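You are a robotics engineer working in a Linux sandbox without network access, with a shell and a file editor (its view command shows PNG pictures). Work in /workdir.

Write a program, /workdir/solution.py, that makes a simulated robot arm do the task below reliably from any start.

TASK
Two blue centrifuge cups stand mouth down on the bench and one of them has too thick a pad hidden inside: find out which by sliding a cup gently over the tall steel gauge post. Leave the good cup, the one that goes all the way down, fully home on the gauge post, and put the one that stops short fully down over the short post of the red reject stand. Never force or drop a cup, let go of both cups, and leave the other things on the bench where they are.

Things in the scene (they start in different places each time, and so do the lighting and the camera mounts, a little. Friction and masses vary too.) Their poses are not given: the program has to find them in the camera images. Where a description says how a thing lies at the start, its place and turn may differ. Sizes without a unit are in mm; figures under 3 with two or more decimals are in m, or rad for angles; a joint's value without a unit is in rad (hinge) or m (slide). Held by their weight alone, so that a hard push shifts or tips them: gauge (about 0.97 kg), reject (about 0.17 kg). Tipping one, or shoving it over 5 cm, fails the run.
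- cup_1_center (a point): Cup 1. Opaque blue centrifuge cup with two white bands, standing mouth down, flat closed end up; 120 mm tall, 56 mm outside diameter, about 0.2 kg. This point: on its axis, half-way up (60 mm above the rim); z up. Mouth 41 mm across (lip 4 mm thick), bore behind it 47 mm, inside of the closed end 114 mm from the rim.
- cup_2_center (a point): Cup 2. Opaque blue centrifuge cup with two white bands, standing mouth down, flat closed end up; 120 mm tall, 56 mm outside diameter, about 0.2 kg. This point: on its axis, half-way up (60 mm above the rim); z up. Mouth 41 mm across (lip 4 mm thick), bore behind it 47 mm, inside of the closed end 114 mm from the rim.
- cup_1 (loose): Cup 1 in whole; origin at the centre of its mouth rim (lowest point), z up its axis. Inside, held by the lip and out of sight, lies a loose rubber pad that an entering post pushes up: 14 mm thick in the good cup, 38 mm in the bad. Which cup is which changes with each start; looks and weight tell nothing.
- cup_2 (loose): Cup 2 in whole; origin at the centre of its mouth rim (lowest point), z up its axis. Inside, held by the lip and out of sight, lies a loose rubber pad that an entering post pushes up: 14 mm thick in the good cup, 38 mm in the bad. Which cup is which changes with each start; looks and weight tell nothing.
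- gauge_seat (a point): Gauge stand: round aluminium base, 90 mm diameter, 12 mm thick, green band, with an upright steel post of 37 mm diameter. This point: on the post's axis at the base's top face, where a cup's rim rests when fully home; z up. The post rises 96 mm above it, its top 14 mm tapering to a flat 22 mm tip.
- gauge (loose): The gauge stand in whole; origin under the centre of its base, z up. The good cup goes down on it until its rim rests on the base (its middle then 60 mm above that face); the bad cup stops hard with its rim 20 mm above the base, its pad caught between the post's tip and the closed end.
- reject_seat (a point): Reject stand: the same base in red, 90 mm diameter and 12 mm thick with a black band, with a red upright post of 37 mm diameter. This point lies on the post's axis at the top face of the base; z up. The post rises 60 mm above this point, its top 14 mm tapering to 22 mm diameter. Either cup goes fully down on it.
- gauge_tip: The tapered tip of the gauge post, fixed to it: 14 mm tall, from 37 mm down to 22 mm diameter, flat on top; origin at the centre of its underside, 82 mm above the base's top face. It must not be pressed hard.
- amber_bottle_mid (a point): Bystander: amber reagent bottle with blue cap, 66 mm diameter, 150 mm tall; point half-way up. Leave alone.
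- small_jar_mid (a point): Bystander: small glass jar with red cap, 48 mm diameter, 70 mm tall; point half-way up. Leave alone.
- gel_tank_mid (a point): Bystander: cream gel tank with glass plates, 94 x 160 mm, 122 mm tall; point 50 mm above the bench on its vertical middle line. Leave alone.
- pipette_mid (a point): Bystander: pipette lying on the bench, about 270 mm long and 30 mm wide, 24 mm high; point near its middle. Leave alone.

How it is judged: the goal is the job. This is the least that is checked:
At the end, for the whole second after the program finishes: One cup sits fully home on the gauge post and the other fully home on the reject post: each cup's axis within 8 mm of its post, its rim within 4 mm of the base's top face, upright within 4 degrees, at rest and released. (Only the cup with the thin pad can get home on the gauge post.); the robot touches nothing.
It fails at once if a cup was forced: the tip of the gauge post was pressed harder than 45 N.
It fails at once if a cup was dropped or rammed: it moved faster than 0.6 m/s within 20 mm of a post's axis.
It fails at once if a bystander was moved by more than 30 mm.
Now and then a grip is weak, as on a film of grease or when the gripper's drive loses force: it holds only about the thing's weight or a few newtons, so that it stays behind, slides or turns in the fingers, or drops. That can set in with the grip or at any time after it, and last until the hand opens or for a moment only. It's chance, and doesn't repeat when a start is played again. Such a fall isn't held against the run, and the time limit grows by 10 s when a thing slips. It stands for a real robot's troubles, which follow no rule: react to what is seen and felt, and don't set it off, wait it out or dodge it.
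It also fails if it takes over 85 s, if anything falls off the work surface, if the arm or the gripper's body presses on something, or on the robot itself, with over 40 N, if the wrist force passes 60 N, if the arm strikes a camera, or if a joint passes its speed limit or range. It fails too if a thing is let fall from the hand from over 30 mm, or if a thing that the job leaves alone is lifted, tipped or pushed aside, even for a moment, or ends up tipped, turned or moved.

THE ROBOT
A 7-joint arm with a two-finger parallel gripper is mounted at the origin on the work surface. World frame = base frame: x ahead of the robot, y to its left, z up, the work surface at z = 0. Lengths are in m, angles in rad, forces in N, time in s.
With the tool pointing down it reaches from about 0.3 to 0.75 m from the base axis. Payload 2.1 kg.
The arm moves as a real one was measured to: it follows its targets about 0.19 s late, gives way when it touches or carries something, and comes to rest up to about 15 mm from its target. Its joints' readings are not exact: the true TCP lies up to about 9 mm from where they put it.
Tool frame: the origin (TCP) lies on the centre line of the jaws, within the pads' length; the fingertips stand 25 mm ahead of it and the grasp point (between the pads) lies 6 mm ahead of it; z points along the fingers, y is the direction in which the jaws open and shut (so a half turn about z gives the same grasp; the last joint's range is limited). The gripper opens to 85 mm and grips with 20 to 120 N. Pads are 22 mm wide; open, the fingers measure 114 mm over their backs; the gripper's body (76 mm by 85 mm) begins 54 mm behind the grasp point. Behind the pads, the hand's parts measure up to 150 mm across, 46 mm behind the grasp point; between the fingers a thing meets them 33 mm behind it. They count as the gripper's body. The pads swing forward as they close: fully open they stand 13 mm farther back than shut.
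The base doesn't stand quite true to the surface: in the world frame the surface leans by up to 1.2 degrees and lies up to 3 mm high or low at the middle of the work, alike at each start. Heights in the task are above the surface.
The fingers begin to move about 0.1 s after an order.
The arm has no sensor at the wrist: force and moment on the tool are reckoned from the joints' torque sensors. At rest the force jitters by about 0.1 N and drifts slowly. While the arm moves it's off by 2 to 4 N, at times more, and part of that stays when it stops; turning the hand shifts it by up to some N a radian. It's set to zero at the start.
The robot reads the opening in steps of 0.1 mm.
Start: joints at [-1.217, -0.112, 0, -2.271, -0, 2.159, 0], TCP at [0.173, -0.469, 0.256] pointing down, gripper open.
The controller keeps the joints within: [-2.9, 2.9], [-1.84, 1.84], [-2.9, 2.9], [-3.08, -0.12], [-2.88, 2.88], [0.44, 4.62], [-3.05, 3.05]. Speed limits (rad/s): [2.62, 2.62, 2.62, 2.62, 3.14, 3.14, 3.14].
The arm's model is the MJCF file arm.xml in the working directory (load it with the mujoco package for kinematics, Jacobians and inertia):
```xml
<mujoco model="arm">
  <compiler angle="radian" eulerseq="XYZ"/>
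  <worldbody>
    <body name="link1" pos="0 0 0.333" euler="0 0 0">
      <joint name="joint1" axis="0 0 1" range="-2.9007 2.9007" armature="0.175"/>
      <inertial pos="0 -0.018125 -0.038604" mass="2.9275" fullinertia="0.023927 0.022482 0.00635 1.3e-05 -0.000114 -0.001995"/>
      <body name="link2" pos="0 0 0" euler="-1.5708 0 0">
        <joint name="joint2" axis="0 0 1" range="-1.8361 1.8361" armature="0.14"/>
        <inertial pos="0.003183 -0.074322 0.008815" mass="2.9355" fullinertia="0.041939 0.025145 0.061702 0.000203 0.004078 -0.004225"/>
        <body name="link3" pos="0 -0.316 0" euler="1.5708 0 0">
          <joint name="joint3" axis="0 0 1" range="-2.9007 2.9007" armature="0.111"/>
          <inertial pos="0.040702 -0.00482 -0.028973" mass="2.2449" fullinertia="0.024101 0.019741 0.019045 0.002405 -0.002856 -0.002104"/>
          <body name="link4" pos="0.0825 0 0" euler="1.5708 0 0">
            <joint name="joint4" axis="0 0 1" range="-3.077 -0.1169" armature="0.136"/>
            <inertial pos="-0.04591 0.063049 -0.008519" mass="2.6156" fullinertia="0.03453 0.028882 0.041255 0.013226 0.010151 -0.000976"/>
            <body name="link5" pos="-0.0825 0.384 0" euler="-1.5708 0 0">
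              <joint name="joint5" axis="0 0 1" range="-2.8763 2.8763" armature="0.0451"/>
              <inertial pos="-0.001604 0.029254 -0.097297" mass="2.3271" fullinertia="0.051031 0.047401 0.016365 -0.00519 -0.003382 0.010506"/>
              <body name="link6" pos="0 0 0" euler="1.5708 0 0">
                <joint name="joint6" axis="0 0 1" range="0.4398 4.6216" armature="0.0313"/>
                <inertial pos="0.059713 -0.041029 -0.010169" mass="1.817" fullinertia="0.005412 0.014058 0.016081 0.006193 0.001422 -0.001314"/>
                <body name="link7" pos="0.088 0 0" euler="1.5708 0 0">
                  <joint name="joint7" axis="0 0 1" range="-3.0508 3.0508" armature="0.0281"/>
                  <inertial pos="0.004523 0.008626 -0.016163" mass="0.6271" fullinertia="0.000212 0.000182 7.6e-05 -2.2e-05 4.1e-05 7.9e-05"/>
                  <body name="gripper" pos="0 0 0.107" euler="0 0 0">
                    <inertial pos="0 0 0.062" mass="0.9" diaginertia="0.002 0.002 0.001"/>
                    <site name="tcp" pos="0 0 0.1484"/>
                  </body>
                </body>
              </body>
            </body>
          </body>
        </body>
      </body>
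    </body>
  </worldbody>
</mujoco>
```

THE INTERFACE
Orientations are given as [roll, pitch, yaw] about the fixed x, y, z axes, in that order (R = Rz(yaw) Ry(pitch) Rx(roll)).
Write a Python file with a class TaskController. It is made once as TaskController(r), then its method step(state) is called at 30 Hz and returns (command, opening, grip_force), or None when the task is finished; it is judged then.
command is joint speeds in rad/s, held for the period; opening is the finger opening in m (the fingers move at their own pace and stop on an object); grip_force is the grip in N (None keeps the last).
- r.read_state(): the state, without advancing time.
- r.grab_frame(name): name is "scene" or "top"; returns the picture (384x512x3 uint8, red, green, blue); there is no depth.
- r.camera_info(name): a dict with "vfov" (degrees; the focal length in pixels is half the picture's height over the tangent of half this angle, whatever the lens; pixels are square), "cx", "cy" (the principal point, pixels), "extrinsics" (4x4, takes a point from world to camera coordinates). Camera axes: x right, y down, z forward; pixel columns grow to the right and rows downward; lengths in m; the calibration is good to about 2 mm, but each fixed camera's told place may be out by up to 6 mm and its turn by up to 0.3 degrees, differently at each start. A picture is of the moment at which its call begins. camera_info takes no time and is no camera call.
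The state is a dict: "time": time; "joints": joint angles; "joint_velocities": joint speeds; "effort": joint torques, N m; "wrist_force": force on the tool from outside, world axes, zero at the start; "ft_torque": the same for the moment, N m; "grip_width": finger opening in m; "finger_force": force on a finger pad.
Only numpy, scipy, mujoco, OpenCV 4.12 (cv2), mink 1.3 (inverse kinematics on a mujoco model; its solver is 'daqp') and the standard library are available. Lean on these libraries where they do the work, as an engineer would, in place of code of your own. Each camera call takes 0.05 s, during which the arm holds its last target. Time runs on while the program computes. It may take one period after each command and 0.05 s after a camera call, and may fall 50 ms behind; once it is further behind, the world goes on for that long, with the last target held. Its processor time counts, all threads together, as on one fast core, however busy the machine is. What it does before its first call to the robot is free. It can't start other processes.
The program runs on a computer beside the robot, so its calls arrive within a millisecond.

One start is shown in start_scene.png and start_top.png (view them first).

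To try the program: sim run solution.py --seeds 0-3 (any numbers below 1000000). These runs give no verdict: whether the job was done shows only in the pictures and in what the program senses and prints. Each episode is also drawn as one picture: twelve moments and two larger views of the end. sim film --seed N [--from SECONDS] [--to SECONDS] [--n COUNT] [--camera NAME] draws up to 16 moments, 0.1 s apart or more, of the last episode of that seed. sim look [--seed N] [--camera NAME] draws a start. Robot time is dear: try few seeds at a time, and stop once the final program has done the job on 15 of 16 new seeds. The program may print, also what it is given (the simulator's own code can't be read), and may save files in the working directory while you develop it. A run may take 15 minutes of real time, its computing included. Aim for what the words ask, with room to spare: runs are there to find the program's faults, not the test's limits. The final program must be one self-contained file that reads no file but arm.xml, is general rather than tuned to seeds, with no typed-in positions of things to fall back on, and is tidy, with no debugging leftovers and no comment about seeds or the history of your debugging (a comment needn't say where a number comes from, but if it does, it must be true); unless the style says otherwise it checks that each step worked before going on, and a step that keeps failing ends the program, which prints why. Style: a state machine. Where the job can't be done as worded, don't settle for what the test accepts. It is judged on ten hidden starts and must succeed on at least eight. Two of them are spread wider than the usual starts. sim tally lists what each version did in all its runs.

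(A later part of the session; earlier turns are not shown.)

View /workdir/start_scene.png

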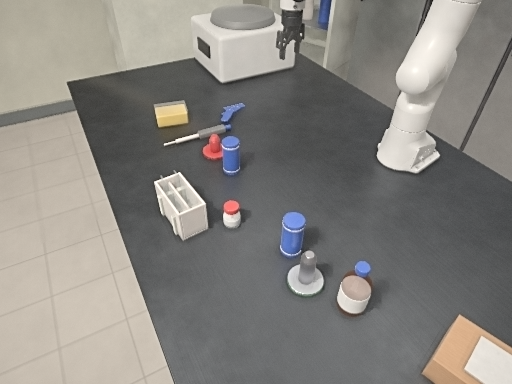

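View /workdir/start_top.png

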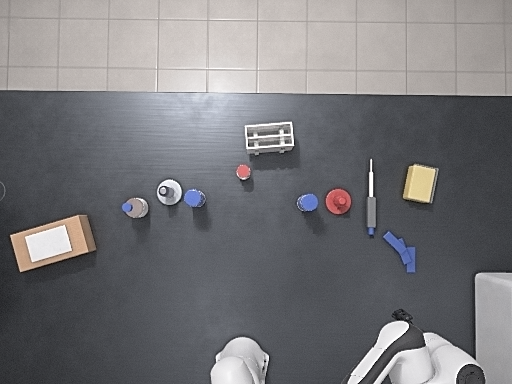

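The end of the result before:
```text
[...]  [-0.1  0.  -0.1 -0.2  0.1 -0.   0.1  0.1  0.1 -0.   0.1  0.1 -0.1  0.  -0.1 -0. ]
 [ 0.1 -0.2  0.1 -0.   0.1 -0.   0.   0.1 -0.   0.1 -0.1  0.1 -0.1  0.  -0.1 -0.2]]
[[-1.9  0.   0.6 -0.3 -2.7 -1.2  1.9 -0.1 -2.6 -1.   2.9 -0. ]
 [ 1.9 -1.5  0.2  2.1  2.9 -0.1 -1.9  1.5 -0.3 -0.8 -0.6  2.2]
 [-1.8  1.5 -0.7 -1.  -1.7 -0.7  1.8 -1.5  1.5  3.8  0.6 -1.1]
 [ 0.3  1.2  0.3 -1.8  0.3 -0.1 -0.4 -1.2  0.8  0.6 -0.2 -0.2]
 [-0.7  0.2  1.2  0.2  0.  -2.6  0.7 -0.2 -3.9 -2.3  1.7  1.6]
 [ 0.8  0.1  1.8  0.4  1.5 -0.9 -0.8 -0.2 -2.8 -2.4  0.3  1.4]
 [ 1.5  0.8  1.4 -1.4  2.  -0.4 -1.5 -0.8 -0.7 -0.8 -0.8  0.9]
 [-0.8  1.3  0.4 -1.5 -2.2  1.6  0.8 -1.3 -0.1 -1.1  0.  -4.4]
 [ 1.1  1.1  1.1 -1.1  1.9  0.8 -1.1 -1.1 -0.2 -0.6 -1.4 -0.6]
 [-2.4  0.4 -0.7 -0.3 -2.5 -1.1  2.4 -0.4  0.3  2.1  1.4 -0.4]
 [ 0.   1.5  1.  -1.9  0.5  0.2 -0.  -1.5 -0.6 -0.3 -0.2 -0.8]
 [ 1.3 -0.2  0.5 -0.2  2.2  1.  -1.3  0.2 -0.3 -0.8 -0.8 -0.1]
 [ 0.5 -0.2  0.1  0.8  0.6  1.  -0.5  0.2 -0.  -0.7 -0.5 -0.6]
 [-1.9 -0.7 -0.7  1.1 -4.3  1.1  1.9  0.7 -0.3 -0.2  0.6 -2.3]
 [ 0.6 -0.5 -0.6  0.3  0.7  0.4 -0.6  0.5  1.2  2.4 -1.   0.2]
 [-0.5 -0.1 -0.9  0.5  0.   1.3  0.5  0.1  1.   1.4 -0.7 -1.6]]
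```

```bash
cd /workdir; cat > dev/arm1.py <<'E'
import numpy as np, mujoco, mink, pickle
from scipy.spatial.transform import Rotation
DT=1/30
class TaskController:
    def __init__(s,r):
        s.m=mujoco.MjModel.from_xml_path('arm.xml'); s.c=mink.Configuration(s.m); s.d=mujoco.MjData(s.m)
        s.t=mink.FrameTask('tcp','site',1.0,0.5,lm_damping=1e-3); s.p=mink.PostureTask(s.m,[0,0,.02,0,0,0,0]); s.p.set_target(np.zeros(7))
        s.r=r; s.st=r.read_state(); s.q=s.st['joints'].copy(); s.c.update(s.q); s.log=[]; s.g=s.run(); s.bias=np.zeros(7); s.ki=0; s.hist=[s.q.copy()]*8
        T=s.c.get_transform_frame_to_world('tcp','site'); s.ref=np.r_[T.translation(),T.rotation().as_rpy_radians().yaw]; print(s.ref)
    def fk(s,q):
        s.d.qpos[:]=q; mujoco.mj_kinematics(s.m,s.d); return s.d.site_xpos[0].copy()
    def move(s,g,T):
        a=s.ref.copy(); n=int(T/DT)
        for k in range(1,n+1):
            u=k/n; s.ref=a+(np.array(g)-a)*(u*u*(3-2*u)); yield
    def wait(s,T):
        for _ in range(int(T/DT)): yield
    def run(s):
        y=s.ref[3]
        yield from s.move([.5,-.15,.32,y+1],2); yield from s.wait(1.5)
        yield from s.move([.52,-.15,.32,y+1],2); yield from s.wait(.5)
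        yield from s.move([.52,-.13,.32,y+1],2); yield from s.wait(.5)
        yield from s.move([.52,-.13,.24,y+1],2); yield from s.wait(1)
        s.ki=2.5; yield from s.wait(2)
        yield from s.move([.62,.15,.33,y+1.5],1.6); yield from s.wait(2)
        yield from s.move([.623,.147,.33,y+1.5],.2); yield from s.wait(1.5)
        yield from s.move([.623,.147,.23,y+1.5],2.5); yield from s.wait(1.5)
    def step(s,st):
        s.st=st
        try: next(s.g)
        except StopIteration:
            pickle.dump(s.log,open('/workdir/dev/arm1.pkl','wb')); return None
        s.t.set_target(mink.SE3.from_rotation_and_translation(mink.SO3.from_rpy_radians(np.pi,0,s.ref[3]),s.ref[:3]))
        for _ in range(2): s.c.integrate_inplace(mink.solve_ik(s.c,[s.t,s.p],DT,'daqp',1e-6),DT)
        s.hist=s.hist[1:]+[s.c.q.copy()]
        s.bias+=s.ki*DT*(s.hist[1]-st['joints'])
        v=np.clip((s.c.q+s.bias-s.q)/DT,-2,2); s.q=s.q+v*DT
        s.log.append(dict(st,qc=s.q.copy(),qr=s.c.q.copy(),ref=s.ref.copy(),p=s.fk(st['joints']),pc=s.fk(s.q)))
        return v,.085,None
E
sim run dev/arm1.py --seeds 0; python -c "import matplotlib; print(matplotlib.__version__)"
cat > dev/plot.py <<'E'
import numpy as np,cv2
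def plot(t,panels,fn,W=1800,H=260,marks=()):
    out=[];cols=[(0,0,220),(0,150,0),(220,0,0),(0,160,220),(180,0,180),(160,160,0),(0,0,0)]
    for name,Y in panels:
        Y=np.array(Y,float).reshape(len(t),-1); im=np.full((H,W,3),255,np.uint8); lo,hi=np.nanmin(Y),np.nanmax(Y)+1e-9
        X=lambda x:(60+(x-t[0])/(t[-1]-t[0])*(W-70)); V=lambda y:H-10-(y-lo)/(hi-lo)*(H-20)
        stp=10**np.floor(np.log10((hi-lo)/2)); stp*= 2 if (hi-lo)/stp>10 else 1
        for y in np.arange(np.ceil(lo/stp)*stp,hi,stp):
            cv2.line(im,(60,int(V(y))),(W,int(V(y))),(225,)*3); cv2.putText(im,'%.3g'%round(y,9),(2,int(V(y))+4),0,.4,(0,0,0))
        for x in range(int(t[0])+1,int(t[-1])+1):
            cv2.line(im,(int(X(x)),0),(int(X(x)),H),(225,)*3); cv2.putText(im,str(x),(int(X(x)),H-2),0,.35,(0,0,0))
        for k in range(Y.shape[1]): cv2.polylines(im,[np.c_[X(t),V(Y[:,k])].astype(np.int32)],False,cols[k%7],1,cv2.LINE_AA)
        cv2.putText(im,name,(70,15),0,.55,(0,0,0)); im[-1]=0
        if not out:
            for j,(x,n) in enumerate(marks): cv2.putText(im,'|'+n,(int(X(x)),35+14*(j%4)),0,.4,(0,0,0))
        out.append(im)
    cv2.imwrite(fn,np.vstack(out))
E
cat > dev/p1.py <<'E'
from plot import *; import pickle
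L=pickle.load(open('dev/arm1.pkl','rb')); g=lambda k:np.array([l[k] for l in L]); t=g('time')
dl=lambda a,n=6:np.r_[[a[0]]*n,a[:-n]]
plot(t,[('ref',g('ref')[:,:3]),('p-ref delayed mm',np.clip((g('p')-dl(g('ref'))[:,:3])*1e3,-20,20)),('q-qc delayed mrad',np.clip((g('joints')-dl(g('qc')))*1e3,-40,40)),('pc-ref',(g('pc')-g('ref')[:,:3])*1e3),('F',g('wrist_force')),('M',g('ft_torque'))],'dev/p.png')
E
python dev/p1.py
```

View /workdir/dev/p.png

```text
seed 0: ran (24.1 s)
  peaks (forces smoothed over 0.04 s; joint_speed as a share of its limit): {'wrist_N': 1.0, 'joint_speed': 0.28}
  printed:
    [ 0.1735468  -0.46936786  0.25718784 -1.21664825]
seed 0 drawn, picture: /workdir/pics/film_19_0.png
1 run
Traceback (most recent call last):
  File "<string>", line 1, in <module>
    import matplotlib; print(matplotlib.__version__)
    ^^^^^^^^^^^^^^^^^
ModuleNotFoundError: No module named 'matplotlib'
```

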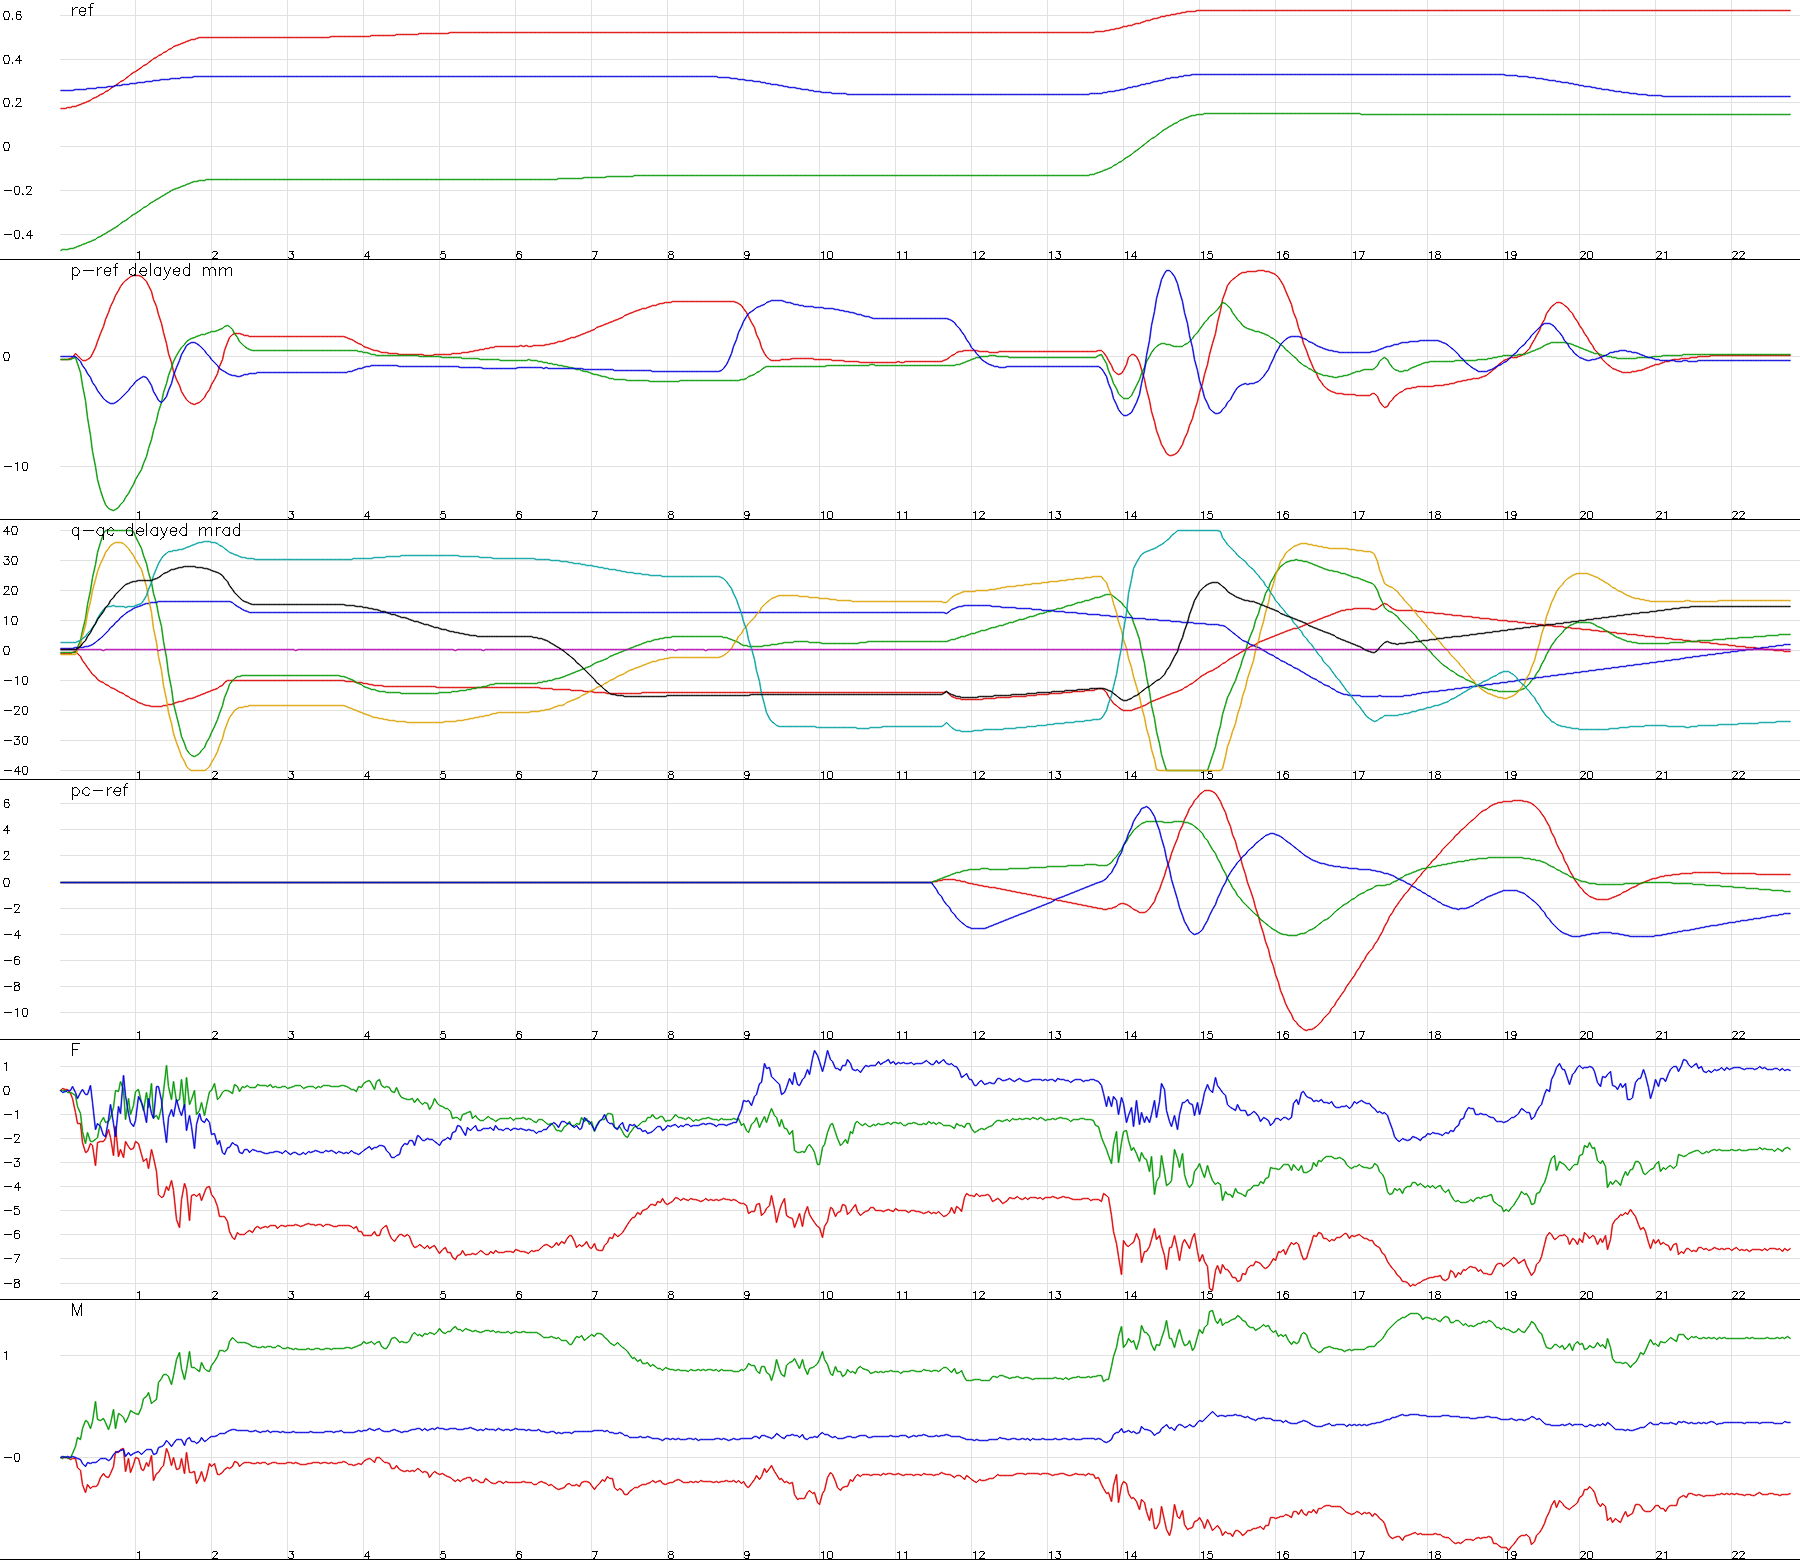

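```bash
cd /workdir; cat > dev/ident.py <<'E'
import pickle,numpy as np,mujoco
from plot import *
np.set_printoptions(linewidth=200,suppress=True,precision=2)
L=pickle.load(open('dev/arm1.pkl','rb')); g=lambda k:np.array([l[k] for l in L]); t=g('time'); print(np.diff(t).max())
m=mujoco.MjModel.from_xml_path('arm.xml'); d=mujoco.MjData(m)
q,v,tau,qc=g('joints'),g('joint_velocities'),g('effort'),g('qc')
a=np.gradient(v,t,axis=0); Js=[];B=[];Ma=[];Jf=[]
for k in range(len(t)):
    d.qpos[:]=q[k]; d.qvel[:]=v[k]; mujoco.mj_forward(m,d); J=np.zeros((6,7)); mujoco.mj_jacSite(m,d,J[:3],J[3:],0); Js.append(J.copy()); B.append(d.qfrc_bias.copy())
    mujoco.mj_jacBody(m,d,J[:3],J[3:],m.body('gripper').id); Jf.append(J)
    o=np.zeros(7); mujoco.mj_mulM(m,d,o,a[k]); Ma.append(o)
Js,Jf,B,Ma=map(np.array,(Js,Jf,B,Ma))
plot(t,[('tau-g',tau-B),('Ma',Ma),('v',v)],'dev/p.png')
# M a = K(qc(t-D)-q) - C v - fc sign(v), on moving joints
for nm,JJ in (('tcp',Js),('flange',Jf)):
  for D in (0,.02,.04,.06,.08,.1,.13):
    qd=np.array([np.interp(t-D,t+1/30,qc[:,j]) for j in range(7)]).T; e=qd-q
    A=[];y=[]
    for k in range(len(t)):
        J=JJ[k]; P=J[:3].T@J[:3]; R=J[3:].T@J[3:]
        row=np.c_[P@e[k],R@e[k],-P@v[k],-R@v[k],np.diag(e[k]),-np.diag(v[k]),-np.diag(np.sign(v[k])),np.eye(7)]
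        ok=abs(v[k])>.015; A.append(row[ok]); y.append(Ma[k][ok])
    A=np.vstack(A);y=np.concatenate(y)
    pri=np.array([40,30,50,25,35,25,10.]); y2=y-A[:,4:11]@pri; A2=np.delete(A,range(4,11),1)
    x=np.linalg.lstsq(A2,y2,rcond=None)[0]; print(nm,D,np.std(A2@x-y2).round(3),x)
E
python dev/ident.py
```

```text
0.03340000000000032
tcp 0 0.174 [168.06   2.05  24.7    0.32   7.63   6.5   -9.94   7.05  -0.     3.21   2.12   0.52   0.62   0.45   0.58   0.     0.78   0.18  -0.14   0.27   0.51   0.15   0.     0.1    0.03]
tcp 0.02 0.176 [215.49   4.18  29.13   0.62   6.82   6.14 -11.52   6.62   0.     2.45   1.88   0.51   0.66   0.49   0.61   0.     0.85   0.21  -0.14   0.27   0.51   0.2    0.     0.13   0.04]
tcp 0.04 0.196 [268.24   6.38  32.65   0.84   5.95   5.79 -14.65   6.18  -0.     1.68   1.78   0.51   0.69   0.53   0.65   0.     0.92   0.24  -0.14   0.26   0.54   0.26   0.     0.16   0.04]
tcp 0.06 0.235 [316.4    8.03  33.83   0.91   4.99   5.44 -19.41   5.68   0.     0.99   1.79   0.5    0.72   0.56   0.68   0.     0.97   0.26  -0.13   0.25   0.61   0.31   0.     0.19   0.04]
tcp 0.08 0.285 [347.6    8.52  31.71   0.78   3.97   5.07 -25.33   5.12   0.     0.46   1.82   0.5    0.72   0.58   0.71  -0.     0.99   0.27  -0.13   0.24   0.7    0.34   0.     0.2    0.05]
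tcp 0.1 0.345 [350.04   7.3   26.25   0.48   2.91   4.66 -31.89   4.5   -0.     0.13   1.83   0.51   0.69   0.59   0.71   0.     0.97   0.25  -0.12   0.24   0.82   0.34   0.     0.21   0.05]
tcp 0.13 0.418 [305.87   3.75  15.13   0.03   1.42   3.94 -38.56   3.53  -0.    -0.12   1.56   0.52   0.62   0.58   0.69   0.     0.87   0.21  -0.1    0.25   0.93   0.29   0.     0.18   0.06]
flange 0 0.141 [185.37   4.05  25.97   0.73   7.98   7.4   -3.9    6.77  -0.     4.16   1.81   0.55   0.74   0.48   0.64  -0.     0.66   0.21  -0.12   0.35   0.37   0.11   0.     0.09   0.03]
flange 0.02 0.12 [246.49   7.74  31.68   1.26   7.27   7.34  -3.31   6.29  -0.     3.54   1.48   0.55   0.82   0.51   0.69  -0.     0.7    0.26  -0.11   0.37   0.33   0.15   0.     0.11   0.03]
flange 0.04 0.11 [326.74  12.43  37.79   1.81   6.51   7.42  -3.93   5.79  -0.     2.89   1.33   0.54   0.93   0.54   0.75  -0.     0.76   0.32  -0.1    0.38   0.32   0.21   0.     0.14   0.02]
flange 0.06 0.122 [424.06  17.77  43.11   2.26   5.62   7.62  -6.38   5.23  -0.     2.22   1.37   0.54   1.04   0.57   0.83   0.     0.83   0.39  -0.1    0.4    0.36   0.28   0.     0.18   0.02]
flange 0.08 0.16 [531.11  23.16  46.12   2.5    4.58   7.9  -11.16   4.6    0.     1.56   1.59   0.54   1.16   0.59   0.92  -0.     0.9    0.45  -0.09   0.42   0.46   0.35   0.     0.21   0.02]
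flange 0.1 0.224 [636.35  27.66  45.53   2.44   3.33   8.21 -19.15   3.91  -0.     0.94   1.98   0.54   1.26   0.6    1.01   0.     0.95   0.51  -0.07   0.45   0.63   0.41   0.     0.25   0.03]
flange 0.13 0.327 [702.52  28.8   33.22   1.64   1.31   8.15 -32.19   2.82   0.     0.25   2.29   0.54   1.26   0.58   1.07   0.     0.95   0.52  -0.06   0.46   0.91   0.44   0.     0.26   0.04]
```

```bash
cd /workdir; cat > dev/sur.py <<'E'
import numpy as np,mujoco,pickle,mink
from scipy.spatial.transform import Rotation
from plot import plot
DT=1/30
KQ=np.array([40,30,50,25,35,25,10.]);DQ=np.array([4,6,5,5,3,2,1.]);KX=np.array([400]*3+[15]*3);DX=np.array([37]*3+[2]*3)
FC=np.array([.54,1.0,.55,.8,.8,.8,.36])
class Sur:
    def __init__(s,q,fs=1,delay=.05,load=0):
        s.m=mujoco.MjModel.from_xml_path('arm.xml'); s.m.opt.timestep=1/600; s.m.opt.gravity[:]=0; s.m.dof_frictionloss[:]=FC*fs; s.m.dof_solimp[:,:2]=.999; s.m.dof_solref[:,0]=.005
        s.d=mujoco.MjData(s.m); s.d.qpos[:]=q; s.qc=q.copy(); s.buf=[q.copy()]*int(delay*600); s.J=np.zeros((6,7)); s.off=np.array([-.1,.38,.32,.2,0,.14,.02])*1; s.load=load; mujoco.mj_forward(s.m,s.d)
    def step(s,v):
        for _ in range(20):
            s.qc=s.qc+v/600; s.buf.append(s.qc); qd=s.buf.pop(0); J=s.J; mujoco.mj_jacBody(s.m,s.d,J[:3],J[3:],8)
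            e=qd-s.d.qpos; s.d.qfrc_applied[:]=KQ*e-DQ*s.d.qvel+J.T@(KX*(J@e)-DX*(J@s.d.qvel))+s.off+s.d.qfrc_bias-J[2]*s.load; mujoco.mj_step(s.m,s.d)
        return s.d.qpos.copy()
m=mujoco.MjModel.from_xml_path('arm.xml'); d=mujoco.MjData(m)
def rim(q):
    d.qpos[:]=q; mujoco.mj_kinematics(m,d); R=d.site_xmat[0].reshape(3,3); return d.site_xpos[0]+.1*R[:,2],R[:2,2].copy()
def Kof(q):
    d.qpos[:]=q; mujoco.mj_kinematics(m,d); mujoco.mj_comPos(m,d); J=np.zeros((6,7)); mujoco.mj_jacBody(m,d,J[:3],J[3:],8); return np.diag(KQ)+J.T@(KX[:,None]*J), np.diag(DQ)+J.T@(DX[:,None]*J)
if __name__=='__main__':
    L=pickle.load(open('dev/arm1.pkl','rb')); g=lambda k:np.array([l[k] for l in L]); t=g('time'); qc=g('qc'); qr=g('qr')
    S=Sur(L[0]['joints']); Q=[S.d.qpos.copy()]
    for k in range(len(t)-1): Q.append(S.step((qc[k]-S.qc)*30))
    print('model err mrad',(np.array(Q)-g('joints')).std(0)*1e3)
    P=[]
    def trial(kp,ki,ff,model,fs=1,lim=2.5,load=2,delay=.05):
        S=Sur(L[0]['joints'],fs,delay,load); q=S.d.qpos.copy(); u=np.zeros(7); E=[];T=[]
        ref=np.r_[[qr[0]]*10,qr,[qr[-1]]*3]
        for k in range(len(t)):
            i=k+10; K,D=Kof(ref[i]); v=(ref[i]-ref[i-1])*30
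            if model:
                # reference runs 2 steps ahead of wanted motion; damping, inertia and friction fed forward
                want=ref[i-3]; vv=(ref[i]-ref[i-2])*15; aa=(ref[i]-2*ref[i-1]+ref[i-2])*900; mujoco.mj_crb(m,d); Ma=np.zeros(7); mujoco.mj_mulM(m,d,Ma,aa)
                base=ref[i-1]; tq=D@vv+Ma*model
            else: want=ref[i-6]; base=ref[i]; tq=0; vv=v
            e=want-q; u=np.clip(u+ki*DT*(K@e),-lim*FC,lim*FC)
            c=base+kp*e+np.linalg.solve(K,u+tq+ff*FC*np.clip(vv/.005,-1,1))
            a,b=rim(q),rim(want); E.append(a[0]-b[0]); T.append(a[1]); q=S.step(np.clip((c-S.qc)*30,-2.5,2.5))
        return np.array(E)*1e3,np.array(T)*57.3
    for a in ((0,0,0,0),(0,2,0,0),(.5,2,0,0),(0,2,.8,0),(0,2,.8,1),(.4,2,.8,1),(.4,4,.8,1),(.4,3,.8,1,1.3),(.4,3,.8,1,.7,2.5,2,.07)):
        E,T=trial(*a); print(a,np.sqrt((E**2).mean(0)).round(2),abs(T).max().round(2),np.sqrt((T**2).mean()).round(2)); P.append((str(a),np.clip(E,-10,10)))
    plot(t,P,'dev/p.png',H=180)
E
python dev/sur.py
```

View /workdir/dev/p.png

```text
model err mrad [7.50210096 2.96298111 6.19677669 3.64145932 0.00958359 1.7935173
 1.34185322]
(0, 0, 0, 0) [3.31 2.66 4.07] 1.15 0.61
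(0, 2, 0, 0) [3.07 1.76 1.71] 1.45 0.21
(0.5, 2, 0, 0) [2.03 1.3  1.31] 1.14 0.19
(0, 2, 0.8, 0) [2.17 1.37 1.38] 0.75 0.19
(0, 2, 0.8, 1) [1.16 1.05 0.95] 0.38 0.07
(0.4, 2, 0.8, 1) [0.87 0.9  0.71] 0.31 0.05
(0.4, 4, 0.8, 1) [1.13 0.63 0.71] 0.47 0.06
(0.4, 3, 0.8, 1, 1.3) [1.39 0.97 0.95] 0.75 0.1
(0.4, 3, 0.8, 1, 0.7, 2.5, 2, 0.07) [1.54 1.22 0.72] 0.56 0.09
```

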